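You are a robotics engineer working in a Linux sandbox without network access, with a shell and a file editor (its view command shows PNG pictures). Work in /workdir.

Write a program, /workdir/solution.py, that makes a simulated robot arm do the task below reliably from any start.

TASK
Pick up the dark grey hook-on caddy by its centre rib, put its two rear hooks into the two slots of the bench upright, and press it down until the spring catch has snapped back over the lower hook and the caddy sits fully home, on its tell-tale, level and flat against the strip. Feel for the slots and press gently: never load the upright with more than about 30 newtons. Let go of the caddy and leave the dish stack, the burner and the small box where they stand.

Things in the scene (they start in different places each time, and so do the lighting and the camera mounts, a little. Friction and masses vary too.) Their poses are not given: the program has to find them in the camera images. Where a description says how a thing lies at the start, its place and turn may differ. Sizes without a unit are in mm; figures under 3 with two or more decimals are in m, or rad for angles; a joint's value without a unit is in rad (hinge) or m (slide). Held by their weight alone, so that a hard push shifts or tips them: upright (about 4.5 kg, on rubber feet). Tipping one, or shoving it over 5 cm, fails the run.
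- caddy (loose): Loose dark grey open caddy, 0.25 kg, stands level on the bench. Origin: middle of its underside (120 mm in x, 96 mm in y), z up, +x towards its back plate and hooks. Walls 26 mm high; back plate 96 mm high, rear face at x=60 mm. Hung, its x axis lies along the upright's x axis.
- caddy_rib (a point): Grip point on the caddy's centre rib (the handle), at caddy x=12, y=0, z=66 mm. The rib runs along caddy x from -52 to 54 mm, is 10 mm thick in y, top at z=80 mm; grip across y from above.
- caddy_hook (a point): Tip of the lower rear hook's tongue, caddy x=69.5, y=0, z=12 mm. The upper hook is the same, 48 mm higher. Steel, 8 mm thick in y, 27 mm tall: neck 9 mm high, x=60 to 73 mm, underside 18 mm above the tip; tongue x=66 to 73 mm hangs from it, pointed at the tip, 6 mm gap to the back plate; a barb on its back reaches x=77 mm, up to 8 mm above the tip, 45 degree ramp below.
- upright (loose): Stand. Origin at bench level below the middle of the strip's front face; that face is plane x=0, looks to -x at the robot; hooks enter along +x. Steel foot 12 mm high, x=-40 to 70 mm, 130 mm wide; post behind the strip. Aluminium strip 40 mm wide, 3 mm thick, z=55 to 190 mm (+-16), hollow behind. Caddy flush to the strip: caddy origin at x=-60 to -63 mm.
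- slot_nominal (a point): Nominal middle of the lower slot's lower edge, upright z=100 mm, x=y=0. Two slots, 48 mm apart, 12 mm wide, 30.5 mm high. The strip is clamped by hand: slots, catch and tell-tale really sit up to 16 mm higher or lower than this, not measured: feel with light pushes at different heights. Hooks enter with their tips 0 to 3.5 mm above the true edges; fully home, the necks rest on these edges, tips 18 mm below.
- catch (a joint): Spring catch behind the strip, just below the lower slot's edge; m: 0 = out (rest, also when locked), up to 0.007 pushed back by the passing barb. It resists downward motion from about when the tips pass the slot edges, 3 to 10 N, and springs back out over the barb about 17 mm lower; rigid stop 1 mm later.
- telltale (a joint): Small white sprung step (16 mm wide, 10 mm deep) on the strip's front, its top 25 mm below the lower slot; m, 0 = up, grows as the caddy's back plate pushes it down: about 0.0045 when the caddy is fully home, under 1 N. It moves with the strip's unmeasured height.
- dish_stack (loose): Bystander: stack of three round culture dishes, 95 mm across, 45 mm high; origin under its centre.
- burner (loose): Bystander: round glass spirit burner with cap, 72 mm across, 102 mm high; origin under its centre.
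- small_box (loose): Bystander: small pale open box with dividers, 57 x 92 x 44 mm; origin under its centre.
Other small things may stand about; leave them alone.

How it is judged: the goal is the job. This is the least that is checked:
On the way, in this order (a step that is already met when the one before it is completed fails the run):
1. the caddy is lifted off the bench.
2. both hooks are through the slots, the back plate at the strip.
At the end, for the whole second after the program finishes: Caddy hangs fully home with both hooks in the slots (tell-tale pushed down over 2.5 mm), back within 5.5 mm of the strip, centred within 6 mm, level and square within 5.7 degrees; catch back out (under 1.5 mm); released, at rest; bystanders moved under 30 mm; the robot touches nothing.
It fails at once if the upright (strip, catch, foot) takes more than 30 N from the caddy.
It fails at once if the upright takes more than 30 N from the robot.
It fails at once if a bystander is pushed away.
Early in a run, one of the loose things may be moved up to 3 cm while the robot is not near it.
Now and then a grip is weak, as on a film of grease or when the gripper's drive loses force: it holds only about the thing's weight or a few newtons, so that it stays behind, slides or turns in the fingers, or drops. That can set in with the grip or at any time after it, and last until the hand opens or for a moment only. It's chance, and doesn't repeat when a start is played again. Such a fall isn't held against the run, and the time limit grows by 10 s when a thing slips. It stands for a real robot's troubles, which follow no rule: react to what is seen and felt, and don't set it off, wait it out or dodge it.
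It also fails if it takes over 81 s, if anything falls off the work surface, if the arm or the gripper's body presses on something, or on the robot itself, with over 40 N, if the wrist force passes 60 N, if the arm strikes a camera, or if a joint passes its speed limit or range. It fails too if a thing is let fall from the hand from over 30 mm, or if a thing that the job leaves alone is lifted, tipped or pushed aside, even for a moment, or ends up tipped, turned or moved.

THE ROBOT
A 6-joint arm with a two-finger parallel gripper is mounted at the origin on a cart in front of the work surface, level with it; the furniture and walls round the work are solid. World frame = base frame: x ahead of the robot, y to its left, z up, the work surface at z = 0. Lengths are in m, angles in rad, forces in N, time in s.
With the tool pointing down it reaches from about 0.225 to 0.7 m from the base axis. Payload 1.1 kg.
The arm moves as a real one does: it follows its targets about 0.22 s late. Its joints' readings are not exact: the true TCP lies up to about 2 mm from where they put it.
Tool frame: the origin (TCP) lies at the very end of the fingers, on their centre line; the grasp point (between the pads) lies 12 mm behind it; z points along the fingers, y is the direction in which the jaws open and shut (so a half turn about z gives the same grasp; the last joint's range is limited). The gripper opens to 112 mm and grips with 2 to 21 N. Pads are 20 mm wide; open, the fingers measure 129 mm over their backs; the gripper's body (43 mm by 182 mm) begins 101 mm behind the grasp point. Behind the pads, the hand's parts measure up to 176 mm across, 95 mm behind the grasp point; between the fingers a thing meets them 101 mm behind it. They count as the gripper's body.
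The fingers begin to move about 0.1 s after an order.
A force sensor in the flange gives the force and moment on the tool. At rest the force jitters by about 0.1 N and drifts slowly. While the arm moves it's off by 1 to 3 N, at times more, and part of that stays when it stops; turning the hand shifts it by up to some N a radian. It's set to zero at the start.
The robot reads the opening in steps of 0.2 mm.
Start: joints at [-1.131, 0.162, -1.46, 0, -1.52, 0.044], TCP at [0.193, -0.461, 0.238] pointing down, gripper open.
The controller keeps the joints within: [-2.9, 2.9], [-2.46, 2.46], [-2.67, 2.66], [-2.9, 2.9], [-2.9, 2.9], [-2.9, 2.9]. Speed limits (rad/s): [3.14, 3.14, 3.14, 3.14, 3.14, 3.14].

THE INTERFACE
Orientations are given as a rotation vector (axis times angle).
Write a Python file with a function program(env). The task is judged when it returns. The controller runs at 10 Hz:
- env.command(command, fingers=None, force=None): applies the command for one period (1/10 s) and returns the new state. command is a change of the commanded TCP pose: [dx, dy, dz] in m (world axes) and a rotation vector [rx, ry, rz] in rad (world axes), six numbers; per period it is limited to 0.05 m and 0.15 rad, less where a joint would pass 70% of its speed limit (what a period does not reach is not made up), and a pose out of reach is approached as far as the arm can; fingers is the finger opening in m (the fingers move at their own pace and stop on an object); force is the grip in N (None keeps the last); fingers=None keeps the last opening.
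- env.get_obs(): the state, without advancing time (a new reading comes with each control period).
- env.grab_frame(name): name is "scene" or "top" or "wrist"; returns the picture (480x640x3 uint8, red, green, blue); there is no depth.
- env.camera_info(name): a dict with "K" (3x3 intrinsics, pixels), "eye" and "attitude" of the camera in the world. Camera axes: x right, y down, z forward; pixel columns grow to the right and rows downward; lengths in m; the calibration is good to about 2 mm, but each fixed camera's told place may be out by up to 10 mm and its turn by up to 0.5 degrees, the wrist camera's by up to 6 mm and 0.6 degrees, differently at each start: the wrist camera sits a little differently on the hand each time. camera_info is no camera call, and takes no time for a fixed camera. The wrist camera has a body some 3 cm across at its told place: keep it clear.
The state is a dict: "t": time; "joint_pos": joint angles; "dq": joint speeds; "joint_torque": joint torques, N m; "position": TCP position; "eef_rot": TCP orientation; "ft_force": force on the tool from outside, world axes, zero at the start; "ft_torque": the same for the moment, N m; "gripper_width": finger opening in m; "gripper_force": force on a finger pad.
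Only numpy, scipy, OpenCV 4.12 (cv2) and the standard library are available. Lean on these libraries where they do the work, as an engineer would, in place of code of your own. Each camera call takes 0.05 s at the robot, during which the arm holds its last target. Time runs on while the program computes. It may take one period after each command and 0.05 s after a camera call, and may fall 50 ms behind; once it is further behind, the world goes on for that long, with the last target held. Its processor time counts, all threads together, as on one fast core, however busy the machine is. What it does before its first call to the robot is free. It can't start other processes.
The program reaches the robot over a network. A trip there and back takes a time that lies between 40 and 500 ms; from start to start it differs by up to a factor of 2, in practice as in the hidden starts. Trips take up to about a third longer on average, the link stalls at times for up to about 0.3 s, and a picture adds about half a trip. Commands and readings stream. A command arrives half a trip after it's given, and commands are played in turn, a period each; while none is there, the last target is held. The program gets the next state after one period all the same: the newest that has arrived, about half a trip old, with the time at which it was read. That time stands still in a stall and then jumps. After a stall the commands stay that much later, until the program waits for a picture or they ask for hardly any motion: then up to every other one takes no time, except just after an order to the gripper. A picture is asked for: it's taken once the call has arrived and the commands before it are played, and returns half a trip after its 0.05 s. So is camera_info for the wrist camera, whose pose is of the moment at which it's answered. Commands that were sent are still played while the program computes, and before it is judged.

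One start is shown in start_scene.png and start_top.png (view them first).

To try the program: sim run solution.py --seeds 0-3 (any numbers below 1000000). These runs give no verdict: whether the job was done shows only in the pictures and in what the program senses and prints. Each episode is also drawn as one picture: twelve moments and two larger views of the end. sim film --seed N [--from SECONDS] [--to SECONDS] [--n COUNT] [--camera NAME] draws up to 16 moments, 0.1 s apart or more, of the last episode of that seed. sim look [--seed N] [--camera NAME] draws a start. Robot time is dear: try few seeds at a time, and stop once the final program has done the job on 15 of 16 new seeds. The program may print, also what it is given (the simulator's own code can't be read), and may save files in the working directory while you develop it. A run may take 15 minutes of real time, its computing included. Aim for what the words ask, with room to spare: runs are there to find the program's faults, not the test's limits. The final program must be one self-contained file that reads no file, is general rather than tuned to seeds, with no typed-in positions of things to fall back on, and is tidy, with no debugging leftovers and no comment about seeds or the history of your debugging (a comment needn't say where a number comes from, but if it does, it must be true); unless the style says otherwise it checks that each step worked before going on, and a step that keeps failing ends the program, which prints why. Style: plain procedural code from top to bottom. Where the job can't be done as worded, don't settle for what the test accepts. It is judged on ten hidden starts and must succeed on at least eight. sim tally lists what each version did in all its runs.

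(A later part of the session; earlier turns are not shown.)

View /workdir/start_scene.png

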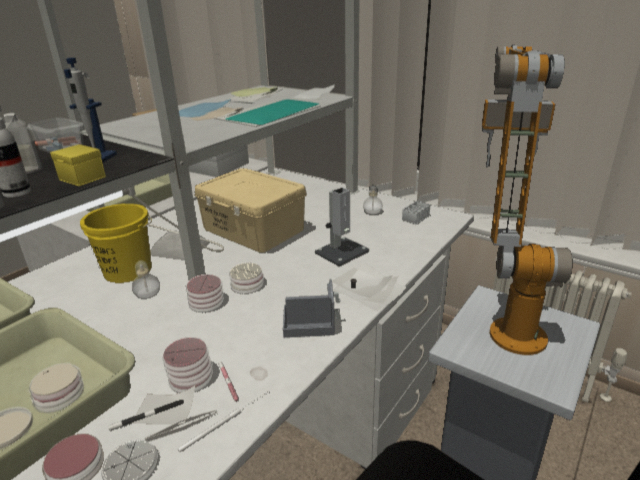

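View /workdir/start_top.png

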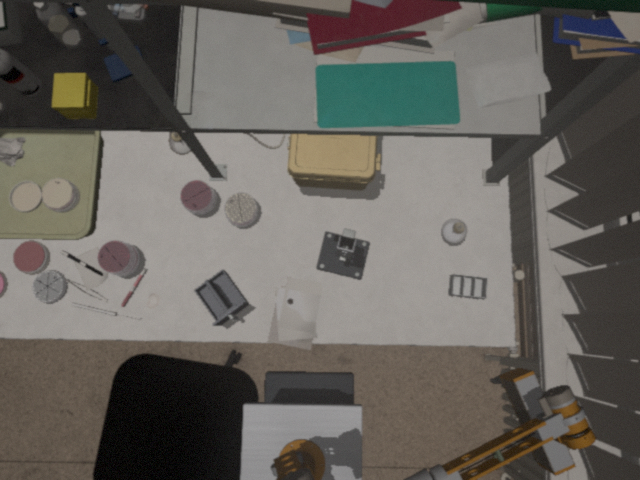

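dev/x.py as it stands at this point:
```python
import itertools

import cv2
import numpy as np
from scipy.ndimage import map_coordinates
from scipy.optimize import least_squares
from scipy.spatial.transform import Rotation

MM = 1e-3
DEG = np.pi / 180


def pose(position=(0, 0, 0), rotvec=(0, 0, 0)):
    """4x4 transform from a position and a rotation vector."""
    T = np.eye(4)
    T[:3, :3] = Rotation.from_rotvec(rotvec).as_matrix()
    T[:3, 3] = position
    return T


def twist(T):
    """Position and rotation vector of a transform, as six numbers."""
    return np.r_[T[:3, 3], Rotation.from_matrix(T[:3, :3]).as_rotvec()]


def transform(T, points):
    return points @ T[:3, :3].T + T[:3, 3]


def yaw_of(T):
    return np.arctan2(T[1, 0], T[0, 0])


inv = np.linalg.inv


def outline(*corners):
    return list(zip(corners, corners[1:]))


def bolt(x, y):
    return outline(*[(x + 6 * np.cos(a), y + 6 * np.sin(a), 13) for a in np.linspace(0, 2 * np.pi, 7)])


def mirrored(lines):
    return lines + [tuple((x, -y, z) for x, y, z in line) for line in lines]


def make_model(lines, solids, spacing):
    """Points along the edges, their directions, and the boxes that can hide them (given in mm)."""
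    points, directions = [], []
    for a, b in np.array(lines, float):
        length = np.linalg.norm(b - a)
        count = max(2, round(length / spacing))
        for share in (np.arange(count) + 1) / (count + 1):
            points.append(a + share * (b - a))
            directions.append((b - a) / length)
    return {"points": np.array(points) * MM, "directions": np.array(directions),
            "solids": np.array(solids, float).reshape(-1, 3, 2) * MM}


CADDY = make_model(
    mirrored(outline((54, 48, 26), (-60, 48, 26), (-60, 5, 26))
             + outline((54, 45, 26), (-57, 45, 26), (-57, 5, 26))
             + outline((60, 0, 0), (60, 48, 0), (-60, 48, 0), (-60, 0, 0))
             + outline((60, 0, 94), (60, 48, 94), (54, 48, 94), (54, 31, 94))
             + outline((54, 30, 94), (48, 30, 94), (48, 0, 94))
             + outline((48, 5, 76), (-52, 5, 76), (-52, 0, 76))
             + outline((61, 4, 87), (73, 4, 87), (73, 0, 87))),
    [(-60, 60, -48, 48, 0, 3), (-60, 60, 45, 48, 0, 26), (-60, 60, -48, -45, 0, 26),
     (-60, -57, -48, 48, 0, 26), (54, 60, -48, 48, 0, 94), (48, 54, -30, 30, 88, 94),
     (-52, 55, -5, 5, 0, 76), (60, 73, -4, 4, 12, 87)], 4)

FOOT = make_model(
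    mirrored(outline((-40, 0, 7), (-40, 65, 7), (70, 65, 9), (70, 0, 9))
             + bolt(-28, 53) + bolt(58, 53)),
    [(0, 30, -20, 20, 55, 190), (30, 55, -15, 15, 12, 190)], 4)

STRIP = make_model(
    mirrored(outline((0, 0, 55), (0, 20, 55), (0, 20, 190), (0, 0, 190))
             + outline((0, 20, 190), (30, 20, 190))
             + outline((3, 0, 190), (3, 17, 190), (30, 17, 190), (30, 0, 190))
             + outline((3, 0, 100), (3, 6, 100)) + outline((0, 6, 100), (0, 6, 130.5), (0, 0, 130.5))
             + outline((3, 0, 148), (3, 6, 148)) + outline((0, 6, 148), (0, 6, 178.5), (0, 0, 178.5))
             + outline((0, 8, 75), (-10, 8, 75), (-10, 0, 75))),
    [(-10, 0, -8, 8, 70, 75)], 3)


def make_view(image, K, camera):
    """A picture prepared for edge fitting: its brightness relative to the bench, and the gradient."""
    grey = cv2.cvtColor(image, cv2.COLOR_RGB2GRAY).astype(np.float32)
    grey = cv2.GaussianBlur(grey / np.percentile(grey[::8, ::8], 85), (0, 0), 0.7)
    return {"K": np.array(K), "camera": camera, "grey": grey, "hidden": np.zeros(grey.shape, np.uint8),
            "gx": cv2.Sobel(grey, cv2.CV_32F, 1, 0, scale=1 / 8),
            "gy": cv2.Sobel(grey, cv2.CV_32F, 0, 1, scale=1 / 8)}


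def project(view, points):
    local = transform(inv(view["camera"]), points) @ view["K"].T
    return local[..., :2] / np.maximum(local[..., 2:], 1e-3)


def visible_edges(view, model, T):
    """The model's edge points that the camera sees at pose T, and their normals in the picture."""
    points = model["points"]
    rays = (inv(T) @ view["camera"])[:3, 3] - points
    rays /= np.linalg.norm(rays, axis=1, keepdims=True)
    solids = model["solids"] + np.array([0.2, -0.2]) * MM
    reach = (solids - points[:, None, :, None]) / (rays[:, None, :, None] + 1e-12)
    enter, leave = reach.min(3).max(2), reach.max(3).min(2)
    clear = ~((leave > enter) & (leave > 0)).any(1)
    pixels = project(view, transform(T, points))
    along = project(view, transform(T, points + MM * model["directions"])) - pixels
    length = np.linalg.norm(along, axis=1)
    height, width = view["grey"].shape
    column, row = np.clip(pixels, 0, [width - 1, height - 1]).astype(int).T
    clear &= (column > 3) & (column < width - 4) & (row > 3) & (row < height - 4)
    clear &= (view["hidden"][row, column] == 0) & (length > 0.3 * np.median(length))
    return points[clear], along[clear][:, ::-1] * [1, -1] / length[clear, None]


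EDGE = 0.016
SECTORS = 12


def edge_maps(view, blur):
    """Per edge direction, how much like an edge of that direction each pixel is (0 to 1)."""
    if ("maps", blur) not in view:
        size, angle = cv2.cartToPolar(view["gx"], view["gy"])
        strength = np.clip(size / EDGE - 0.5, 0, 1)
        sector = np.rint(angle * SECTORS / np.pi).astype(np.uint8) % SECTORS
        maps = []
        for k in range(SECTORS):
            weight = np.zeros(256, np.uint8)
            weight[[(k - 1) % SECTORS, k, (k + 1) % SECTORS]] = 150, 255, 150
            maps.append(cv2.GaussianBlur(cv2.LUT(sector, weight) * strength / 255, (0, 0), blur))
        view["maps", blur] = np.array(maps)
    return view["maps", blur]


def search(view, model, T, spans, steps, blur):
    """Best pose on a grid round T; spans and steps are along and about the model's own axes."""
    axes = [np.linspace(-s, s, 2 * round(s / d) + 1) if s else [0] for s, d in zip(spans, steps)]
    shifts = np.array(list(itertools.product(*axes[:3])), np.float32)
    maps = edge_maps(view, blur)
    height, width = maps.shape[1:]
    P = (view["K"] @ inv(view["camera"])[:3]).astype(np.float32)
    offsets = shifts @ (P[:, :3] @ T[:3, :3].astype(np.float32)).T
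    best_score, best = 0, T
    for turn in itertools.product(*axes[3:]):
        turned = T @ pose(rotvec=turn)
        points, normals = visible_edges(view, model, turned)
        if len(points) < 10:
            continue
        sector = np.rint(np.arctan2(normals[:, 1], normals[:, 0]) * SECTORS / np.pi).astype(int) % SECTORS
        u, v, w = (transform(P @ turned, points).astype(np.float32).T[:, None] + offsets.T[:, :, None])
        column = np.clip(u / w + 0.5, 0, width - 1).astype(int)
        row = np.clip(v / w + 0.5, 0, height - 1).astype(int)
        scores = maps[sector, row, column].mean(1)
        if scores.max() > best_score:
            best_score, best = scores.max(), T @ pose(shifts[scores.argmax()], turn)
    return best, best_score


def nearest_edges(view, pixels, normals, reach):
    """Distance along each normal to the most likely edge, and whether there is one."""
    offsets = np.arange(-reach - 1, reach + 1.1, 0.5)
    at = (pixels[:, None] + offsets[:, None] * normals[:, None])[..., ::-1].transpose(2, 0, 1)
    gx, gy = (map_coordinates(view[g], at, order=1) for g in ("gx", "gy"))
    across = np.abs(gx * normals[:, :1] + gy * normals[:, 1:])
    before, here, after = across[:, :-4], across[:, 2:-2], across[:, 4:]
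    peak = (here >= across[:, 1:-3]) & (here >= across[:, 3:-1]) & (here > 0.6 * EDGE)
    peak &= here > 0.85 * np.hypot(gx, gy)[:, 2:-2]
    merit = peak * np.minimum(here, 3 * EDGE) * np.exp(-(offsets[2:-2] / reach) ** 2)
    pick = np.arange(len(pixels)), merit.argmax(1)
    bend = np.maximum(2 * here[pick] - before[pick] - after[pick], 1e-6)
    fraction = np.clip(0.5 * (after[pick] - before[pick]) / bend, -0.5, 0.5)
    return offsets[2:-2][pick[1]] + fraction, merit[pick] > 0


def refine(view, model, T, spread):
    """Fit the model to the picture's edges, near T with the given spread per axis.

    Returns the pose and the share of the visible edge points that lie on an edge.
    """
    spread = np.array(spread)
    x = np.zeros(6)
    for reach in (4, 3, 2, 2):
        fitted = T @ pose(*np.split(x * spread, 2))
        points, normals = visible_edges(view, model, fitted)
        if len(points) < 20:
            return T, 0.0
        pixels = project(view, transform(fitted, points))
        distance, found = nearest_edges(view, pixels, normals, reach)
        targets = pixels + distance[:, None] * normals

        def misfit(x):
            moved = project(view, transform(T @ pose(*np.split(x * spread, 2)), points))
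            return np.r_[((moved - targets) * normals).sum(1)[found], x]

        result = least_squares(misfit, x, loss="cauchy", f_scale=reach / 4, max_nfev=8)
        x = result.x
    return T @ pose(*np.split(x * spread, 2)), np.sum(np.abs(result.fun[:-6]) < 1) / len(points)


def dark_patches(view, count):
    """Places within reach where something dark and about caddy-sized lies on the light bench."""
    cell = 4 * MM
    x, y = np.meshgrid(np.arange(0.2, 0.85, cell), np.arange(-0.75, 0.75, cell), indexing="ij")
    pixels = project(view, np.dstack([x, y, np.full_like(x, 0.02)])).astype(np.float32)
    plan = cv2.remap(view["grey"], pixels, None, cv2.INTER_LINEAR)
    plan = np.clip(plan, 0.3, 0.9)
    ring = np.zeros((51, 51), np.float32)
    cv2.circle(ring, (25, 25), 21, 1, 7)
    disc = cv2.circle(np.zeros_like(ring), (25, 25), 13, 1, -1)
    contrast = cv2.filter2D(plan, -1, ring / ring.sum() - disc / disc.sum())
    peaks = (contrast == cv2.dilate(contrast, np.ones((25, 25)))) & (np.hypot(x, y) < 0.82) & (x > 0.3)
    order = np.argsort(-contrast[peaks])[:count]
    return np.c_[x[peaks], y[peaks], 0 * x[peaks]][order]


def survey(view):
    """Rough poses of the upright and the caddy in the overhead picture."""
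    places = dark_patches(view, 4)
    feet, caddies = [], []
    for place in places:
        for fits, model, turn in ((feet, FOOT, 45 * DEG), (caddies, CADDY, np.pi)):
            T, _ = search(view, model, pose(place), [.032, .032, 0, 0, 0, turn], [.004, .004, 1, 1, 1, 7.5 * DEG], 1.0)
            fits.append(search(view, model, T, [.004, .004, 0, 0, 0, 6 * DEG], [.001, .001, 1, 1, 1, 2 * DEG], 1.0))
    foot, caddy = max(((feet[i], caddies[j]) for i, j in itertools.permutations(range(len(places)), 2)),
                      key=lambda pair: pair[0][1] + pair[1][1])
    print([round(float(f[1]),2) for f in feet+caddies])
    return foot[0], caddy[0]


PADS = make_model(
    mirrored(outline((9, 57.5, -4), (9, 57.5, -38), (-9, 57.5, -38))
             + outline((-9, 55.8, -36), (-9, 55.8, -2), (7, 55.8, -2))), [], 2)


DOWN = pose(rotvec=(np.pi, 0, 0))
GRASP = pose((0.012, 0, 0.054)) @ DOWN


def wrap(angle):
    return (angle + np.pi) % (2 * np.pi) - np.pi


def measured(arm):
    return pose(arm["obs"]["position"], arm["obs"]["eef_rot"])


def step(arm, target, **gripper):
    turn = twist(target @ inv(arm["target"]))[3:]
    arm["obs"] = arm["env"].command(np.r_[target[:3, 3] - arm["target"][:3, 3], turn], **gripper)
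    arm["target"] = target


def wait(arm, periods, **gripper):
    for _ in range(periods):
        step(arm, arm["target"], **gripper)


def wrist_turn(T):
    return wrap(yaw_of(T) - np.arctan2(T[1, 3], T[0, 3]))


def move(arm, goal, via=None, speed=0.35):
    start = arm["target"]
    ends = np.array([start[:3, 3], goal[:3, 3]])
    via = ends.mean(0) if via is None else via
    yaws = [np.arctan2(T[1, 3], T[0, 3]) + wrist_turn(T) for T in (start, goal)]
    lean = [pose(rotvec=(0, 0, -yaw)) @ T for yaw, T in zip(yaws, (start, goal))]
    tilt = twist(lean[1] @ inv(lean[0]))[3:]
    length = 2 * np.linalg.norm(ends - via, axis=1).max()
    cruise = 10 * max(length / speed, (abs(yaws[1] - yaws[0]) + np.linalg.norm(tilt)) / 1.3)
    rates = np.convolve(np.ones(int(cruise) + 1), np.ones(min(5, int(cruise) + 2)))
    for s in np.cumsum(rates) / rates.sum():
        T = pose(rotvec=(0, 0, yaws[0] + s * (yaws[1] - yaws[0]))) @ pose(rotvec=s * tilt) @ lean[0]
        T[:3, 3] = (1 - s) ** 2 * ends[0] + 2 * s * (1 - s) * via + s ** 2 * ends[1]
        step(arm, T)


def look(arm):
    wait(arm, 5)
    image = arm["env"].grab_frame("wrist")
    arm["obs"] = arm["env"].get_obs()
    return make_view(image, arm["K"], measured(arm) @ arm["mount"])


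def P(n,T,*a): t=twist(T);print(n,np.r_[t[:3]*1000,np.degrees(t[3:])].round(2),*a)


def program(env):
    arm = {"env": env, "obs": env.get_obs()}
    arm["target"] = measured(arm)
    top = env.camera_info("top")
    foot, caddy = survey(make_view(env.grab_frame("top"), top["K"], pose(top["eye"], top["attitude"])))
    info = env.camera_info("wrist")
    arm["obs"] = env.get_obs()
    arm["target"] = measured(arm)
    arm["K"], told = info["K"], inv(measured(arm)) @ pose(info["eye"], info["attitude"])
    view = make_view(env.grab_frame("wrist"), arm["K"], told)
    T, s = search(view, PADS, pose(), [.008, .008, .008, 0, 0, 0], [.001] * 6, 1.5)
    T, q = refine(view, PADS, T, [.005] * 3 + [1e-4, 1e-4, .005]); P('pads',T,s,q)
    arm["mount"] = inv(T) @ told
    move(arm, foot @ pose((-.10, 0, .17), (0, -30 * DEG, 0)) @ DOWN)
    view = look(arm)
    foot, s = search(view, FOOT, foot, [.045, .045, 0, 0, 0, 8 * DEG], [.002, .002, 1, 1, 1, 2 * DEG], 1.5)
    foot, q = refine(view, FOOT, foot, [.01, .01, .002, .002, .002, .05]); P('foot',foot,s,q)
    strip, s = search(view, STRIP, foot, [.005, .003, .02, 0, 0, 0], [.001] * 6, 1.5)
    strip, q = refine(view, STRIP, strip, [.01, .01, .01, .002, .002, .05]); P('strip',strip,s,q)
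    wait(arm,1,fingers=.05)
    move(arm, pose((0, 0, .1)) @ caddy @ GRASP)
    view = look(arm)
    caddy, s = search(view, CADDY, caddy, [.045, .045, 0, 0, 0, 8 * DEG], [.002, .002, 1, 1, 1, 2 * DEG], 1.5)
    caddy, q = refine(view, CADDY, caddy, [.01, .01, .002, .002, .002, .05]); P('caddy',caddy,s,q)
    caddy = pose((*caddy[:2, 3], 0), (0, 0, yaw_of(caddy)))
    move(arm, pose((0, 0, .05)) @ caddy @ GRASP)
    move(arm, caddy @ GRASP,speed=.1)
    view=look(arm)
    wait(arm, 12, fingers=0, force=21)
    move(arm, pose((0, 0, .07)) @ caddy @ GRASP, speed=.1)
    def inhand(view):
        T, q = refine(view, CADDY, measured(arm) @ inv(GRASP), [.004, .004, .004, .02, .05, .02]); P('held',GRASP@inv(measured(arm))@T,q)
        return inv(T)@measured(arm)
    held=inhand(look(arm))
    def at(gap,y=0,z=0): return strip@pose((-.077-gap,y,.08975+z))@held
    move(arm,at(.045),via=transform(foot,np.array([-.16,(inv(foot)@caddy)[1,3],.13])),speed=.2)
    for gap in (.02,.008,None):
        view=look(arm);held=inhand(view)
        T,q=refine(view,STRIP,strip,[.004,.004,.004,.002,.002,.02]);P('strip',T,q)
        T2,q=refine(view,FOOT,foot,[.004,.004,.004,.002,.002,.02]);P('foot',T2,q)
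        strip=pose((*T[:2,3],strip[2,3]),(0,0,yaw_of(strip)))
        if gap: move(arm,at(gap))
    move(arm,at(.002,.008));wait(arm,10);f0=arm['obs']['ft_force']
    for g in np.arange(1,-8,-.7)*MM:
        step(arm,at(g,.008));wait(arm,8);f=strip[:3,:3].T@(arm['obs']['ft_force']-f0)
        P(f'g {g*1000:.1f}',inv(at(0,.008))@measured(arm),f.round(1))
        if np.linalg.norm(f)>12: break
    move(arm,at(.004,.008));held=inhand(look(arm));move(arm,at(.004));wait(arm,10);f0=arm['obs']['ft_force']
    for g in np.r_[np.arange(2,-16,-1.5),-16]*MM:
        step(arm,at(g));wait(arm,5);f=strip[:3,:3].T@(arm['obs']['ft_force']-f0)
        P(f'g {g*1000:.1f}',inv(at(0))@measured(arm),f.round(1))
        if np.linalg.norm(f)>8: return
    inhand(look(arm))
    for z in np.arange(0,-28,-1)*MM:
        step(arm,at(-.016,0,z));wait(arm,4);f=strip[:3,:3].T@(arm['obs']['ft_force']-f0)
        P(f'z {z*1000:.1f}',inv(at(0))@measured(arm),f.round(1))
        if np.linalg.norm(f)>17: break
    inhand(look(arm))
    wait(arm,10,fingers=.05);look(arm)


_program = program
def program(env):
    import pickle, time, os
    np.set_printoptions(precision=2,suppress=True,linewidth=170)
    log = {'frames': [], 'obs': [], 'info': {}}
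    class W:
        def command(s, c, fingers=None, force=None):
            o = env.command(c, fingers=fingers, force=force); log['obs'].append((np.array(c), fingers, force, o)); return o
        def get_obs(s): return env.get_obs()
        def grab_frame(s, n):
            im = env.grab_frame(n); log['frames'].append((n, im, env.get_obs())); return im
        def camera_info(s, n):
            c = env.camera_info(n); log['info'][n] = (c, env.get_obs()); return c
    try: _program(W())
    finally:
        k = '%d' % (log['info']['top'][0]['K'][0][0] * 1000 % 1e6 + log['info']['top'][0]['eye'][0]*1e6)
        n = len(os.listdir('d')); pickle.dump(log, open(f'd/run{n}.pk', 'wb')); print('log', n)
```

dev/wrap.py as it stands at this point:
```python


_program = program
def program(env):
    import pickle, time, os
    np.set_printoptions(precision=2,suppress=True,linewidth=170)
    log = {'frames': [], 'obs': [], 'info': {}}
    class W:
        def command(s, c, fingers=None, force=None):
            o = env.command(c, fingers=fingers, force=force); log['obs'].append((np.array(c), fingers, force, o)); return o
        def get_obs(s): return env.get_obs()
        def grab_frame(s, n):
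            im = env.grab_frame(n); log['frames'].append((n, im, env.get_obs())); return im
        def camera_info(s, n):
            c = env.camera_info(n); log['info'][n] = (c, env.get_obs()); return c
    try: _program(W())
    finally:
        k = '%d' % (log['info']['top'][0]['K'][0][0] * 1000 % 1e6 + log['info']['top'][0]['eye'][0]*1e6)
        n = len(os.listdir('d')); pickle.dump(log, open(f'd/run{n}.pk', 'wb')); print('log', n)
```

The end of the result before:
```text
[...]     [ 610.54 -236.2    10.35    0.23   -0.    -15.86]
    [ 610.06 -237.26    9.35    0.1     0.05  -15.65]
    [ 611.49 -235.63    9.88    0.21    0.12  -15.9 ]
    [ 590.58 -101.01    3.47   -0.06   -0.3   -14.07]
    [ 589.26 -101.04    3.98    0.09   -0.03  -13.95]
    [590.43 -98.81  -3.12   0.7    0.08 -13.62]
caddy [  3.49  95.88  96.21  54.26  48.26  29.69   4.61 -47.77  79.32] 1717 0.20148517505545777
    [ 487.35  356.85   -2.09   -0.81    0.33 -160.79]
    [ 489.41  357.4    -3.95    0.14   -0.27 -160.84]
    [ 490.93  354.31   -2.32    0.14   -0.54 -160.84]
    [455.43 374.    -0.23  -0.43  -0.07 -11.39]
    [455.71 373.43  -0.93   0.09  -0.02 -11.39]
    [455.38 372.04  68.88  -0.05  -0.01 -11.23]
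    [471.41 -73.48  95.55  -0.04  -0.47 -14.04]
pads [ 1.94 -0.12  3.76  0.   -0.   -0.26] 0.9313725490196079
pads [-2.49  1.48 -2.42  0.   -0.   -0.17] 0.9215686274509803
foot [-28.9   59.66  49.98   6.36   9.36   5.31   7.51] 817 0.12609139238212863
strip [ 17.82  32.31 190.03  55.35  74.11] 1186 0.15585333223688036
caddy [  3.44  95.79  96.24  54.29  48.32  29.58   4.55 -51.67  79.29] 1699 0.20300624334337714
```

```bash
cd /workdir; cat > solution.py <<'E'
"""Hang the hook-on caddy on the slotted bench upright.

The overhead camera finds both things roughly, and the wrist camera measures them by fitting edge
models. The slots are then felt for with light pushes, and the caddy is pressed down until it stops.
Poses are 4x4 transforms in the world frame unless their name says otherwise.
"""
import itertools

import cv2
import numpy as np
from numpy.linalg import inv, norm
from scipy.ndimage import map_coordinates
from scipy.optimize import least_squares
from scipy.spatial.transform import Rotation

MM = 1e-3
DEG = np.pi / 180

GRIP_FORCE = 21
OPENING = 50 * MM
WRIST_RANGE = 2.83          # usable turn of the last joint
CARRY_HEIGHT = 75 * MM      # of the caddy's underside
BARB_X, PLATE_X = 77 * MM, 60 * MM      # in the caddy's frame
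ENTRY_Z, HOME_Z = 89.6 * MM, 70 * MM    # the caddy's underside in the strip's frame
PROBE_FORCE, PRESS_FORCE, TUG_FORCE = 4.5, 16, 6
PROBE_HEIGHTS = np.array([0, -2, 2, -4, 4, -6, 6]) * MM
ATTEMPTS = 4

EDGE = 0.016                # brightness gradient that counts as an edge
SECTORS = 12                # edge directions told apart in a search
GOOD_FIT = 0.45             # share of a model's edge points that must lie on edges


# ---------------------------------------------------------------- poses

def pose(position=(0, 0, 0), rotvec=(0, 0, 0)):
    T = np.eye(4)
    T[:3, :3] = Rotation.from_rotvec(rotvec).as_matrix()
    T[:3, 3] = position
    return T


def rotvec_of(T):
    return Rotation.from_matrix(T[:3, :3]).as_rotvec()


def yaw_of(T):
    return np.arctan2(T[1, 0], T[0, 0])


def bearing_of(T):
    return np.arctan2(T[1, 3], T[0, 3])


def wrist_turn(T):
    """Turn of the last joint that a downward tool pose needs."""
    return (yaw_of(T) - bearing_of(T) + np.pi) % (2 * np.pi) - np.pi


def transform(T, points):
    return np.asarray(points) @ T[:3, :3].T + T[:3, 3]


def raised(T, height):
    return pose((0, 0, height)) @ T


def levelled(T, height):
    return pose((T[0, 3], T[1, 3], height), (0, 0, yaw_of(T)))


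DOWN = pose(rotvec=(np.pi, 0, 0))
GRASP = pose((12 * MM, 0, 54 * MM)) @ DOWN      # tool in the caddy's frame, camera over the hooks


# ---------------------------------------------------------------- edge models, in mm

def outline(*corners):
    return list(zip(corners, corners[1:]))


def bolt(x, y):
    return outline(*[(x + 6.4 * np.cos(a), y + 6.4 * np.sin(a), 13) for a in np.linspace(0, 2 * np.pi, 7)])


def make_model(half, solids, spacing):
    """Points along the edges of one half and its mirror image, and the boxes that can hide them."""
    half = np.array(half, float)
    points, directions = [], []
    for a, b in np.concatenate([half, half * [1, -1, 1]]):
        count = max(2, round(norm(b - a) / spacing))
        points.extend(np.linspace(a, b, count + 2)[1:-1])
        directions.extend([(b - a) / norm(b - a)] * count)
    return {"points": np.array(points) * MM, "directions": np.array(directions),
            "solids": np.array(solids, float).reshape(-1, 3, 2) * MM}


CADDY = make_model(
    outline((54, 48, 26), (-60, 48, 26), (-60, 5, 26))                          # rim, outside
    + outline((54, 44.7, 26), (-56.7, 44.7, 26), (-56.7, 5, 26))                # rim, inside
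    + outline((60, 0, 0), (60, 48, 0), (-60, 48, 0), (-60, 0, 0))               # underside
    + outline((60, 0, 96), (60, 48, 96), (54.3, 48, 96), (54.3, 31, 96))        # back plate
    + outline((60, 48, 0), (60, 48, 94))
    + outline((54, 29.7, 96), (48.3, 29.7, 96), (48.3, 0, 96))                  # its lip
    + outline((48, 4.6, 79), (-52, 4.6, 79))                                    # rib
    + outline((61, 4, 87), (73, 4, 87), (73, 0, 87)),                           # upper hook
    [(-60, 60, -48, 48, 0, 3), (-60, 60, 45, 48, 0, 26), (-60, 60, -48, -45, 0, 26),
     (-60, -57, -48, 48, 0, 26), (54.3, 60, -48, 48, 0, 96), (48.3, 54, -29.7, 29.7, 88, 96),
     (-52, 55, -4.6, 4.6, 0, 79), (60, 73, -4, 4, 12, 87)], 4)

FOOT = make_model(
    outline((-40, 0, 8), (-40, 65, 8), (70, 65, 8), (70, 0, 8)) + bolt(-29, 50) + bolt(59.5, 50),
    [(0, 32, -20, 20, 55, 190), (32, 60, -15, 15, 12, 190)], 4)

STRIP = make_model(
    outline((0, 0, 55), (0, 20, 55), (0, 20, 190), (0, 0, 190))                 # front face
    + outline((0, 20, 190), (30, 20, 190))                                      # top of the channel
    + outline((3, 0, 190), (3, 17.7, 190), (32, 17.7, 190), (32, 0, 190))
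    + outline((3, 0, 100), (3, 6, 100)) + outline((0, 6, 100), (0, 6, 130.5), (0, 0, 130.5))    # slots
    + outline((3, 0, 148), (3, 6, 148)) + outline((0, 6, 148), (0, 6, 178.5), (0, 0, 178.5))
    + outline((0, 8, 74.5), (-10, 8, 74.5), (-10, 0, 74.5)),                    # tell-tale
    [(-10, 0, -8, 8, 70, 74.5)], 3)

PADS = make_model(                                                              # hand fully open
    outline((9, 57.5, -4), (9, 57.5, -38), (-9, 57.5, -38))
    + outline((-9, 55.8, -36), (-9, 55.8, -2), (7, 55.8, -2)), [], 2)


# ---------------------------------------------------------------- fitting models to pictures

def make_view(image, K, camera):
    """A picture prepared for fitting: its brightness relative to the bench, and the gradient."""
    grey = cv2.cvtColor(image, cv2.COLOR_RGB2GRAY).astype(np.float32)
    grey = cv2.GaussianBlur(grey / np.percentile(grey[::8, ::8], 85), (0, 0), 0.7)
    return {"P": np.array(K) @ inv(camera)[:3], "camera": camera, "grey": grey, "maps": {},
            "gx": cv2.Sobel(grey, cv2.CV_32F, 1, 0, scale=1 / 8),
            "gy": cv2.Sobel(grey, cv2.CV_32F, 0, 1, scale=1 / 8)}


def project(view, points):
    scaled = transform(view["P"], points)
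    return scaled[..., :2] / np.maximum(scaled[..., 2:], 1e-3)


def visible_edges(view, model, T):
    """The model's edge points that the camera sees at pose T, and their normals in the picture."""
    points = model["points"]
    rays = (inv(T) @ view["camera"])[:3, 3] - points
    solids = model["solids"] + np.array([0.2, -0.2]) * MM
    crossings = (solids - points[:, None, :, None]) / (rays[:, None, :, None] + 1e-12)
    enter, leave = crossings.min(3).max(2), crossings.max(3).min(2)
    seen = ~((leave > enter) & (leave > 0)).any(1)
    pixels = project(view, transform(T, points))
    along = project(view, transform(T, points + MM * model["directions"])) - pixels
    length = norm(along, axis=1)
    seen &= ((pixels > 4) & (pixels < np.array(view["grey"].shape[::-1]) - 5)).all(1)
    seen &= length > 0.3 * np.percentile(length, 75)
    return points[seen], along[seen][:, ::-1] * [1, -1] / length[seen, None]


def edge_maps(view, blur):
    """For each direction, how much each pixel is like an edge of that direction (0 to 1)."""
    if blur not in view["maps"]:
        size, angle = cv2.cartToPolar(view["gx"], view["gy"])
        strength = np.clip(size / EDGE - 0.5, 0, 1) / 255
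        sector = np.rint(angle * SECTORS / np.pi).astype(np.uint8) % SECTORS
        maps = []
        for k in range(SECTORS):
            weight = np.zeros(256, np.uint8)
            weight[[(k - 1) % SECTORS, k, (k + 1) % SECTORS]] = 150, 255, 150
            maps.append(cv2.GaussianBlur(cv2.LUT(sector, weight) * strength, (0, 0), blur))
        view["maps"][blur] = np.array(maps)
    return view["maps"][blur]


def search(view, model, T, shift, turn, steps, blur=1.5):
    """Best pose on a grid round T, and its score.

    shift (mm) and turn (degrees) are the half ranges along and about the model's axes; steps gives
    the grid's spacing for both.
    """
    def grid(spans, spacing):
        return np.array(list(itertools.product(
            *[np.linspace(-span, span, 2 * round(span / spacing) + 1) for span in spans])))

    shifts = grid(shift, steps[0]) * MM
    offsets = (view["P"][:, :3] @ T[:3, :3] @ shifts.T).astype(np.float32)
    maps = edge_maps(view, blur)
    height, width = maps.shape[1:]
    best, best_score = T, 0
    for rotvec in grid(turn, steps[1]) * DEG:
        turned = T @ pose(rotvec=rotvec)
        points, normals = visible_edges(view, model, turned)
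        if len(points) < 20:
            continue
        sector = np.rint(np.arctan2(normals[:, 1], normals[:, 0]) * SECTORS / np.pi).astype(int) % SECTORS
        u, v, w = transform(view["P"] @ turned, points).astype(np.float32).T[:, None] + offsets[:, :, None]
        column = np.clip(u / w + 0.5, 0, width - 1).astype(int)
        row = np.clip(v / w + 0.5, 0, height - 1).astype(int)
        scores = maps[sector, row, column].mean(1)
        if scores.max() > best_score:
            best, best_score = T @ pose(shifts[scores.argmax()], rotvec), scores.max()
    return best, best_score


def nearest_edges(view, pixels, normals, reach):
    """Distance along each normal to the most likely edge, and whether there is one."""
    offsets = np.arange(-reach - 1, reach + 1.1, 0.5)
    at = (pixels[:, None] + offsets[:, None] * normals[:, None])[..., ::-1].transpose(2, 0, 1)
    gx, gy = (map_coordinates(view[name], at, order=1) for name in ("gx", "gy"))
    across = np.abs(gx * normals[:, :1] + gy * normals[:, 1:])
    before, here, after = across[:, :-4], across[:, 2:-2], across[:, 4:]
    peak = (here >= across[:, 1:-3]) & (here >= across[:, 3:-1]) & (here > 0.6 * EDGE)
    peak &= here > 0.85 * np.hypot(gx, gy)[:, 2:-2]
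    merit = peak * np.minimum(here, 3 * EDGE) * np.exp(-(offsets[2:-2] / reach) ** 2)
    pick = np.arange(len(pixels)), merit.argmax(1)
    bend = np.maximum(2 * here[pick] - before[pick] - after[pick], 1e-6)
    fraction = np.clip(0.5 * (after[pick] - before[pick]) / bend, -0.5, 0.5)
    return offsets[2:-2][pick[1]] + fraction, merit[pick] > 0


def refine(view, model, T, shift, turn):
    """Pose near T that fits the picture's edges, and the share of edge points that then lie on one.

    shift (mm) and turn (degrees) say how uncertain T is along and about the model's axes.
    """
    def moved(x):
        return T @ pose(x[:3] * shift * MM, x[3:] * turn * DEG)

    def misfit(x):
        return ((project(view, transform(moved(x), points)) - targets) * normals).sum(1)[found]

    def cost(x):
        error = misfit(x)
        return np.r_[np.sign(error) * np.sqrt(np.log1p((4 * error / reach) ** 2)), x]

    x = np.zeros(6)
    for reach in (4, 3, 2, 2):
        points, normals = visible_edges(view, model, moved(x))
        if len(points) < 20:
            return T, 0.0
        pixels = project(view, transform(moved(x), points))
        distance, found = nearest_edges(view, pixels, normals, reach)
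        targets = pixels + distance[:, None] * normals
        x = least_squares(cost, x, max_nfev=8).x
    return moved(x), np.sum(np.abs(misfit(x)) < 1) / len(points)


def dark_patches(view, count):
    """Places within reach where something dark and about caddy-sized lies on the light bench."""
    x, y = np.meshgrid(np.arange(0.2, 0.9, 4 * MM), np.arange(-0.8, 0.8, 4 * MM), indexing="ij")
    pixels = project(view, np.dstack([x, y, np.full_like(x, 0.02)])).astype(np.float32)
    plan = np.clip(cv2.remap(view["grey"], pixels, None, cv2.INTER_LINEAR), 0.3, 0.9)
    ring = cv2.circle(np.zeros((51, 51), np.float32), (25, 25), 21, 1, 7)
    disc = cv2.circle(np.zeros((51, 51), np.float32), (25, 25), 13, 1, -1)
    contrast = cv2.filter2D(plan, -1, ring / ring.sum() - disc / disc.sum())
    peaks = (contrast == cv2.dilate(contrast, np.ones((25, 25)))) & (x > 0.3) & (np.hypot(x, y) < 0.82)
    return np.c_[x[peaks], y[peaks], 0 * x[peaks]][np.argsort(-contrast[peaks])[:count]]


def fit_caddy(view, guess):
    """The caddy near a guessed pose, from which it may have slid or tilted; None if it is not seen."""
    caddy, fit = refine(view, CADDY, guess, (4, 4, 4), (1, 3, 1))
    if fit < 0.65:
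        rough, _ = search(view, CADDY, guess, (24, 2, 24), (0, 18, 0), (2, 2))
        other, other_fit = refine(view, CADDY, rough, (4, 4, 4), (3, 3, 3))
        if other_fit > fit:
            caddy, fit = other, other_fit
    return caddy if fit > GOOD_FIT else None


def fit_foot(view, guess):
    """The upright's foot, which may have been moved since the guess was made."""
    foot, _ = search(view, FOOT, guess, (48, 48, 0), (0, 0, 10), (2, 2))
    foot, fit = refine(view, FOOT, foot, (10, 10, 2), (0.1, 0.1, 3))
    require(fit > GOOD_FIT, "the upright's foot is not seen")
    return levelled(foot, foot[2, 3])


# ---------------------------------------------------------------- moving and sensing

def require(condition, why):
    if not condition:
        raise RuntimeError(why)


def tool(arm):
    return pose(arm["obs"]["position"], arm["obs"]["eef_rot"])


def step(arm, target, **gripper):
    """Command the tool to a pose for one period, and note where the fingers last held the rib."""
    change = np.r_[target[:3, 3] - arm["target"][:3, 3], rotvec_of(target @ inv(arm["target"]))]
    arm["obs"] = arm["env"].command(change, **gripper)
    arm["target"] = target
    if holding(arm):
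        arm["last_held"] = tool(arm)


def holding(arm):
    return 7 * MM < arm["obs"]["gripper_width"] < 14 * MM


def wait(arm, periods, **gripper):
    for _ in range(periods):
        step(arm, arm["target"], **gripper)


def move(arm, goal, speed=0.35, via=None):
    """Move smoothly, on a curve towards via if given, turning the way the last joint allows."""
    start = arm["target"]
    ends = np.array([start[:3, 3], goal[:3, 3]])
    via = ends.mean(0) if via is None else via
    yaws = [bearing_of(T) + wrist_turn(T) for T in (start, goal)]
    leans = [pose(rotvec=(0, 0, -yaw)) @ T for yaw, T in zip(yaws, (start, goal))]
    tilt = rotvec_of(leans[1] @ inv(leans[0]))
    periods = int(10 * max(norm(ends - via, axis=1).sum() / speed, (abs(yaws[1] - yaws[0]) + norm(tilt)) / 1.3))
    shares = np.linspace(0, 1, 101)
    path = np.c_[(1 - shares) ** 2, 2 * shares * (1 - shares), shares ** 2] @ np.array([ends[0], via, ends[1]])
    along = np.r_[0, np.cumsum(norm(np.diff(path, axis=0), axis=1) + 1e-9)]
    rates = np.convolve(np.ones(periods + 1), np.ones(min(5, periods + 2)))
    for s in np.cumsum(rates) / rates.sum():
        T = pose(rotvec=(0, 0, yaws[0] + s * (yaws[1] - yaws[0]))) @ pose(rotvec=s * tilt) @ leans[0]
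        T[:3, 3] = [np.interp(s * along[-1], along, coordinate) for coordinate in path.T]
        step(arm, T)


def look(arm, free=True):
    """Come to rest and take a wrist picture. In free space the pose reached becomes the target."""
    wait(arm, 5)
    image = arm["env"].grab_frame("wrist")
    arm["obs"] = arm["env"].get_obs()
    if free:
        arm["target"] = tool(arm)
    return make_view(image, arm["K"], tool(arm) @ arm["mount"])


def set_fingers(arm, opening):
    """Open or close the fingers and wait until they have done so."""
    wait(arm, 3, fingers=opening, force=GRIP_FORCE)
    for _ in range(20):
        if arm["obs"]["gripper_width"] > opening - 10 * MM if opening else arm["obs"]["gripper_width"] < 11 * MM:
            break
        wait(arm, 1)


def mean_force(arm):
    readings = []
    for _ in range(3):
        wait(arm, 1)
        readings.append(arm["obs"]["ft_force"])
    return np.mean(readings, 0)


def push(arm, goal, zero, limit, speed=8 * MM):
    """Creep towards goal; stop early and return True if the force against the motion passes limit."""
    start = arm["target"]
    travel = goal[:3, 3] - start[:3, 3]
    periods = int(10 * norm(travel) / speed) + 1
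    done, last_time = 0, None
    for _ in range(2 * periods + 30):
        if arm["obs"]["t"] != last_time:        # go no further while the link is stalled
            done += 1
        last_time = arm["obs"]["t"]
        step(arm, pose(travel * min(1, done / periods)) @ start)
        force = arm["obs"]["ft_force"] - zero
        if -force @ travel / norm(travel) > limit or norm(force) > limit + 6:
            return True
        if done >= periods + 7:
            break
    return False


# ---------------------------------------------------------------- the steps of the job

def survey(arm):
    """Rough poses of the upright's foot and the caddy, from the overhead camera."""
    info = arm["env"].camera_info("top")
    view = make_view(arm["env"].grab_frame("top"), info["K"], pose(info["eye"], info["attitude"]))
    feet, caddies = [], []
    for place in dark_patches(view, 4):
        for fits, model, turn in ((feet, FOOT, 45), (caddies, CADDY, 180)):
            rough, _ = search(view, model, pose(place), (32, 32, 0), (0, 0, turn), (4, 7.5), 1)
            fits.append(search(view, model, rough, (4, 4, 0), (0, 0, 6), (1, 2), 1))
    pairs = [(feet[i], caddies[j]) for i, j in itertools.permutations(range(len(feet)), 2)]
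    require(pairs, "the overhead camera shows nothing on the bench")
    (foot, foot_score), (caddy, caddy_score) = max(pairs, key=lambda pair: pair[0][1] + pair[1][1])
    require(min(foot_score, caddy_score) > 0.35, "the overhead camera does not show the upright and the caddy")
    return foot, caddy


def calibrate_camera(arm):
    """Find where the wrist camera really sits on the hand, from its view of the open finger pads."""
    info = arm["env"].camera_info("wrist")
    arm["obs"] = arm["env"].get_obs()
    told = inv(tool(arm)) @ pose(info["eye"], info["attitude"])
    view = make_view(arm["env"].grab_frame("wrist"), info["K"], told)
    pads, _ = search(view, PADS, pose(), (9, 9, 9), (0, 0, 0), (1, 1))
    pads, fit = refine(view, PADS, pads, (5, 5, 5), (0.01, 0.01, 0.3))
    require(fit > GOOD_FIT, "the wrist camera does not show the finger pads")
    arm["K"], arm["mount"] = info["K"], inv(pads) @ told


def measure_upright(arm, foot):
    """Poses of the foot and the strip from a slanting view of the slots."""
    move(arm, foot @ pose((-0.10, 0, 0.17), (0, -30 * DEG, 0)) @ DOWN)
    view = look(arm)
    foot = fit_foot(view, foot)
    strip, _ = search(view, STRIP, foot, (4, 3, 20), (0, 0, 0), (1, 1))
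    strip, fit = refine(view, STRIP, strip, (5, 5, 10), (0.1, 0.1, 1))
    require(fit > GOOD_FIT, "the upright's strip is not seen")
    return foot, levelled(strip, strip[2, 3])


def round_upright(foot, start, goal):
    """Point towards which a move must curve to pass in front of the upright."""
    ends = transform(inv(foot), [start[:3, 3], goal[:3, 3]])
    outer = ends[np.abs(ends[:, 1]).argmax()]
    return transform(foot, (min(outer[0], -0.14), outer[1], ends[:, 2].mean()))


def grasp_pose(caddy):
    """Tool pose on the rib. Where the last joint falls short, the closing jaws turn the caddy."""
    grasp = caddy @ GRASP
    turn = wrist_turn(grasp)
    return grasp @ pose(rotvec=(0, 0, turn - np.clip(turn, -WRIST_RANGE, WRIST_RANGE)))


def locate_caddy(arm, guess, foot):
    """Hover over the guessed place and measure the standing caddy; None if it is not there."""
    wait(arm, 1, fingers=OPENING)
    hover = raised(grasp_pose(guess), 0.10)
    far = norm(hover[:2, 3] - arm["target"][:2, 3]) > 0.12
    move(arm, hover, via=round_upright(foot, arm["target"], hover) if far else None)
    view = look(arm)
    fits = [search(view, CADDY, guess @ pose(rotvec=(0, 0, flip)), (48, 48, 0), (0, 0, 18), (3, 3), 2)
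            for flip in (0, np.pi)]
    rough, _ = search(view, CADDY, max(fits, key=lambda fit: fit[1])[0], (4, 4, 2), (0, 0, 2), (1, 1))
    caddy = fit_caddy(view, rough)
    if caddy is not None and caddy[2, 2] > np.cos(3 * DEG):
        return levelled(caddy, 0)
    return caddy


def pick_up(arm, caddy, foot):
    """Grip the rib and lift the caddy, drawing it back if it stands close to the strip."""
    grasp = grasp_pose(caddy)
    move(arm, raised(grasp, 0.06))
    move(arm, grasp, speed=0.12)
    wait(arm, 2)
    set_fingers(arm, 0)
    wait(arm, 2)
    arm["last_held"] = grasp
    x, y, _ = transform(inv(foot), caddy[:3, 3])
    back = min(0, -0.12 - x) if abs(y) < 0.09 else 0
    lifted = pose(back * foot[:3, 0]) @ grasp_pose(levelled(caddy, CARRY_HEIGHT))
    move(arm, lifted, speed=0.12, via=lifted[:3, 3] - (0, 0, 0.05))


def check_grip(arm, view):
    """Update where the tool sits on the caddy; True if the caddy is held firmly and as planned."""
    caddy = fit_caddy(view, tool(arm) @ inv(arm["grasp"])) if holding(arm) else None
    if caddy is None:
        return False
    arm["grasp"] = inv(caddy) @ tool(arm)
    slip = inv(GRASP) @ arm["grasp"]
    return (norm(slip[:3, 3]) < 8 * MM and norm(rotvec_of(slip)) < 5 * DEG
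            and arm["obs"]["gripper_force"] > GRIP_FORCE / 2)


def facing(arm, strip, gap, height=ENTRY_Z):
    """Tool pose that holds the caddy square to the strip, its back plate gap in front of it."""
    return strip @ pose((-PLATE_X - gap, 0, height)) @ arm["grasp"]


def seat(arm, strip):
    """Gap between back plate and strip, sideways offset, and height above home of the held caddy."""
    caddy = inv(strip) @ tool(arm) @ inv(arm["grasp"])
    x, y, z = transform(caddy, (PLATE_X, 0, 54 * MM))
    return -x, y, z - 54 * MM - HOME_Z


def carry_to_upright(arm, foot, strip):
    """Bring the caddy in front of the upright, and measure that again in case it has been moved."""
    goal = facing(arm, strip, 62 * MM)
    move(arm, goal, speed=0.22, via=round_upright(foot, arm["target"], goal))
    view = look(arm)
    held = check_grip(arm, view)
    if held:
        now = fit_foot(view, foot)
        rough, foot = levelled(now @ inv(foot) @ strip, strip[2, 3]), now
        strip, fit = refine(view, STRIP, rough, (2, 2, 0.3), (0.1, 0.1, 0.5))
        require(fit > GOOD_FIT, "the strip is not seen past the caddy")
    return held, foot, levelled(strip, strip[2, 3])


def feel_for_slots(arm, strip):
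    """Push lightly at one height after another until the hooks go in.

    Returns the strip's pose at the height that worked, or None if the grip gave way.
    """
    clear = BARB_X - PLATE_X + 5 * MM
    for height in PROBE_HEIGHTS:
        trial = raised(strip, height)
        move(arm, facing(arm, trial, clear), speed=0.06)
        if not check_grip(arm, look(arm)):
            return None
        move(arm, facing(arm, trial, clear - 2 * MM))
        arm["zero"] = mean_force(arm)
        push(arm, facing(arm, trial, -1 * MM), arm["zero"], PROBE_FORCE)
        move(arm, facing(arm, trial, max(0, seat(arm, trial)[0])))
        held = check_grip(arm, look(arm, free=False))
        gap = seat(arm, trial)[0]
        if holding(arm) and gap < 2.5 * MM:
            return trial
        print(f"hooks stopped {gap / MM:.1f} mm short at {height / MM:+.0f} mm from the seen height")
        move(arm, pose((gap - clear) * strip[:3, 0]) @ arm["target"], speed=0.04)
        if not held:
            return None
    raise RuntimeError("the hooks do not enter the slots at any height")


def press_home(arm, strip):
    """Press the hooked-in caddy down to its stop and tug it; True if the catch holds it there."""
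    push(arm, raised(arm["target"], -seat(arm, strip)[2] - 10 * MM), arm["zero"], PRESS_FORCE)
    stop = tool(arm)
    rest = raised(arm["target"], stop[2, 3] - arm["target"][2, 3])
    move(arm, rest)
    wait(arm, 4)
    latched = push(arm, raised(rest, 7 * MM), arm["zero"], TUG_FORCE)
    move(arm, rest)
    check_grip(arm, look(arm, free=False))
    print("seat", np.array(seat(arm, strip)) / MM, latched)
    return latched and seat(arm, strip)[2] < 4 * MM


def regrip(arm):
    """Take a fresh grip on the caddy while it hangs on its hooks."""
    set_fingers(arm, OPENING)
    caddy = fit_caddy(look(arm), tool(arm) @ inv(arm["grasp"]))
    require(caddy is not None, "the caddy came off the strip")
    move(arm, caddy @ GRASP, speed=0.06)
    wait(arm, 3)
    set_fingers(arm, 0)
    arm["grasp"] = GRASP
    check_grip(arm, look(arm, free=False))
    require(holding(arm), "the rib cannot be gripped again")


def give_up_grip(arm, spot, foot):
    """After a slip, set the caddy down at its old spot if it is still held; return where to seek it."""
    if holding(arm):
        above = raised(grasp_pose(spot), CARRY_HEIGHT)
        if norm(above[:2, 3] - arm["target"][:2, 3]) > 0.02:
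            move(arm, above, speed=0.22, via=round_upright(foot, arm["target"], above))
        check_grip(arm, look(arm))
    if holding(arm):
        down = grasp_pose(spot) @ inv(GRASP) @ arm["grasp"]
        move(arm, raised(down, 15 * MM), speed=0.1)
        wait(arm, 3)
        push(arm, raised(down, -1 * MM), mean_force(arm), PROBE_FORCE, speed=20 * MM)
    guess = levelled(arm["last_held"] @ inv(GRASP), 0)
    set_fingers(arm, OPENING)
    move(arm, raised(arm["target"], max(0, 0.15 - arm["target"][2, 3])), speed=0.2)
    return guess


def hook_in(arm):
    """Fetch the caddy and put its hooks through the slots; return the strip's pose."""
    park = arm["target"]
    calibrate_camera(arm)
    foot, guess = survey(arm)
    foot, strip = measure_upright(arm, foot)
    for _ in range(ATTEMPTS):
        caddy = locate_caddy(arm, guess, foot)
        if caddy is None:
            print("the caddy is not where it was expected: looking from overhead")
            move(arm, park, via=round_upright(foot, arm["target"], arm["target"]))
            _, guess = survey(arm)
            continue
        pick_up(arm, caddy, foot)
        arm["grasp"] = GRASP
        spot = levelled(arm["target"] @ inv(GRASP), 0)
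        held = check_grip(arm, look(arm))
        if held:
            held, foot, strip = carry_to_upright(arm, foot, strip)
        felt = feel_for_slots(arm, strip) if held else None
        if felt is not None:
            return felt
        print("the caddy slipped: picking it up again")
        guess = give_up_grip(arm, spot, foot)
    raise RuntimeError("the caddy could not be found and held")


def latch(arm, strip):
    for _ in range(ATTEMPTS):
        if press_home(arm, strip):
            return
        print("the catch has not locked: gripping again")
        regrip(arm)
    raise RuntimeError("the catch does not lock")


def let_go(arm, strip):
    """Open the hand, draw it clear, and check that the caddy hangs at home."""
    expected = tool(arm) @ inv(arm["grasp"])
    set_fingers(arm, OPENING)
    move(arm, pose(-0.01 * strip[:3, 0]) @ raised(arm["target"], 0.05), speed=0.1)
    caddy = fit_caddy(look(arm), expected)
    require(caddy is not None, "the caddy is not seen on the strip")
    hung = inv(strip) @ caddy
    print("hung", hung[:3, 3] / MM, rotvec_of(hung) / DEG)
    require(norm(transform(hung, (PLATE_X, 0, 0)) - (0, 0, HOME_Z)) < 6 * MM and norm(rotvec_of(hung)) < 5.7 * DEG,
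            "the caddy does not hang square and at home")


def program(env):
    arm = {"env": env, "obs": env.get_obs()}
    arm["target"] = tool(arm)
    try:
        strip = hook_in(arm)
        latch(arm, strip)
        let_go(arm, strip)
        print("the caddy hangs at home, locked by the catch")
    except RuntimeError as error:
        print("stopped:", error)
E
cat > dev/wrap.py <<'E'


_program = program
_refine = refine
_T = [0]
def refine(view, model, T, shift, turn):
    R, q = _refine(view, model, T, shift, turn)
    n = [k for k in ('CADDY','FOOT','STRIP','PADS') if globals()[k] is model][0]
    _L['fits'].append((len(_L['frames'])-1, n, view['P'], view['camera'], R, q))
    if VERBOSE: print(f'  {_T[0]:.1f}', n, R[:3,3]*1000, Rotation.from_matrix(R[:3,:3]).as_euler('xyz',degrees=True), round(q,2))
    return R, q
_cg = check_grip
def check_grip(arm, view):
    r = _cg(arm, view); s = inv(GRASP) @ arm['grasp']
    if VERBOSE or not r: print(f'  {_T[0]:.1f} grip', r, s[:3,3]*1000, rotvec_of(s)/DEG, round(arm['obs']['gripper_width'],4), round(arm['obs']['gripper_force'],1))
    return r
_push = push
def push(arm, goal, zero, limit, **k):
    _L['phase'].append(limit); n=len(_L['obs']); r = _push(arm, goal, zero, limit, **k)
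    _L['push'].append((n,len(_L['obs']),zero,limit))
    print(f'  {_T[0]:.1f} push', limit, r, arm['obs']['ft_force']-zero, 'short', (goal[:3,3]-arm['obs']['position'])*1000)
    return r
_L = {}
def program(env):
    import pickle, time, os
    np.set_printoptions(precision=1,suppress=True,linewidth=170)
    log = _L; log.update(frames=[], obs=[], info={}, fits=[], push=[], phase=[], st={})
    class W:
        def command(s, c, fingers=None, force=None):
            f2, g2 = inject(log, fingers, force)
            o = env.command(c, fingers=f2, force=g2); log['obs'].append((np.array(c), fingers, force, o)); _T[0]=o['t']; return fake(log,o)
        def get_obs(s): return fake(log,env.get_obs())
        def grab_frame(s, n):
            im = env.grab_frame(n); log['frames'].append((n, im, env.get_obs())); return im
        def camera_info(s, n):
            c = env.camera_info(n); log['info'][n] = (c, env.get_obs()); return c
    try: _program(W())
    finally:
        n = '%d' % (np.array(log['frames'][0][1][::40,::40],int).sum()%10000); pickle.dump(log, open(f'd/run{n}.pk', 'wb')); print('log', n)
def inject(log, fingers, force): return fingers, force
def fake(log,o): return o
VERBOSE=True
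E
cat > dev/go.sh <<'E'
cd /workdir; cat solution.py dev/wrap.py $2 $3 > dev/x.py; sim run dev/x.py --seeds $1
E
sh dev/go.sh 4
```

```text
seed 4: ran (31.26 s, 1.82 s of it while the program computed)
  peaks (forces smoothed over 0.04 s; joint_speed as a share of its limit): {'wrist_N': 16.19, 'joint_speed': 0.28}
  printed:
      0.0 PADS [ 2.  -0.1  3.8] [ 0.  -0.  -0.3] 0.93
      3.2 FOOT [ 590.2 -100.9   -0.1] [ -0.   -0.  -14.1] 0.79
      3.2 STRIP [ 589.7 -100.8    3.8] [ -0.   -0.1 -14.1] 0.78
      5.8 CADDY [455.5 373.9  -1.4] [ -0.2  -0.  -11.4] 0.82
      9.9 CADDY [455.9 374.8  73.2] [  0.1  -0.  -11.3] 0.79
      9.9 grip True [-0.7  0.4 -1.5] [-0.1 -0.1  0. ] 0.0098 21.0
      13.1 CADDY [470.7 -70.4  93.6] [ -0.1   0.1 -14.1] 0.83
      13.1 grip True [-0.6  0.4 -1.6] [-0.  -0.1  0. ] 0.0098 21.0
      13.1 FOOT [ 588.6 -100.9    0.5] [ -0.   0. -14.] 0.98
      13.1 STRIP [ 588.7 -101.1    3.9] [  0.1   0.  -14.2] 0.89
      14.9 CADDY [509.2 -81.4  93.5] [  0.    0.  -14.2] 0.79
      14.9 grip True [-0.6  0.5 -1.7] [-0.  -0.1  0. ] 0.0098 21.0
      18.9 push 4.5 True [-4.5  0.8  0.9] short [ 0.8 -0.4  0.5]
      19.6 CADDY [530.6 -86.2  93.1] [  0.    0.1 -14.1] 0.78
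      19.6 grip True [-0.5  0.4 -1.6] [-0.1 -0.1  0. ] 0.0098 21.0
      24.2 push 16 False [-13.2   2.7  12.9] short [-0.9 -1.8 -7.5]
      26.3 push 6 True [-3.   2.  -6.3] short [ 0.8 -0.1  1.7]
      27.0 CADDY [530.3 -86.3  76.6] [  0.1   0.5 -14.2] 0.61
      27.0 CADDY [527.7 -85.7  77.3] [  0.    2.1 -14.1] 0.73
      27.0 grip True [ 0.1  0.4 -1.7] [-0.   2.   0.1] 0.0098 21.0
    seat [1.  0.  1.1] True
      29.5 CADDY [530.2 -86.3  69.8] [ -0.2   1.5 -13.9] 0.62
      29.5 CADDY [530.  -86.3  69.7] [ -0.2  -1.9 -14. ] 0.79
    hung [-60.5  -0.1  65.7] [-0.2 -1.9  0.2]
    the caddy hangs at home, locked by the catch
    log 3386
seed 4 drawn, picture: /workdir/pics/film_4_4.png
1 run
```

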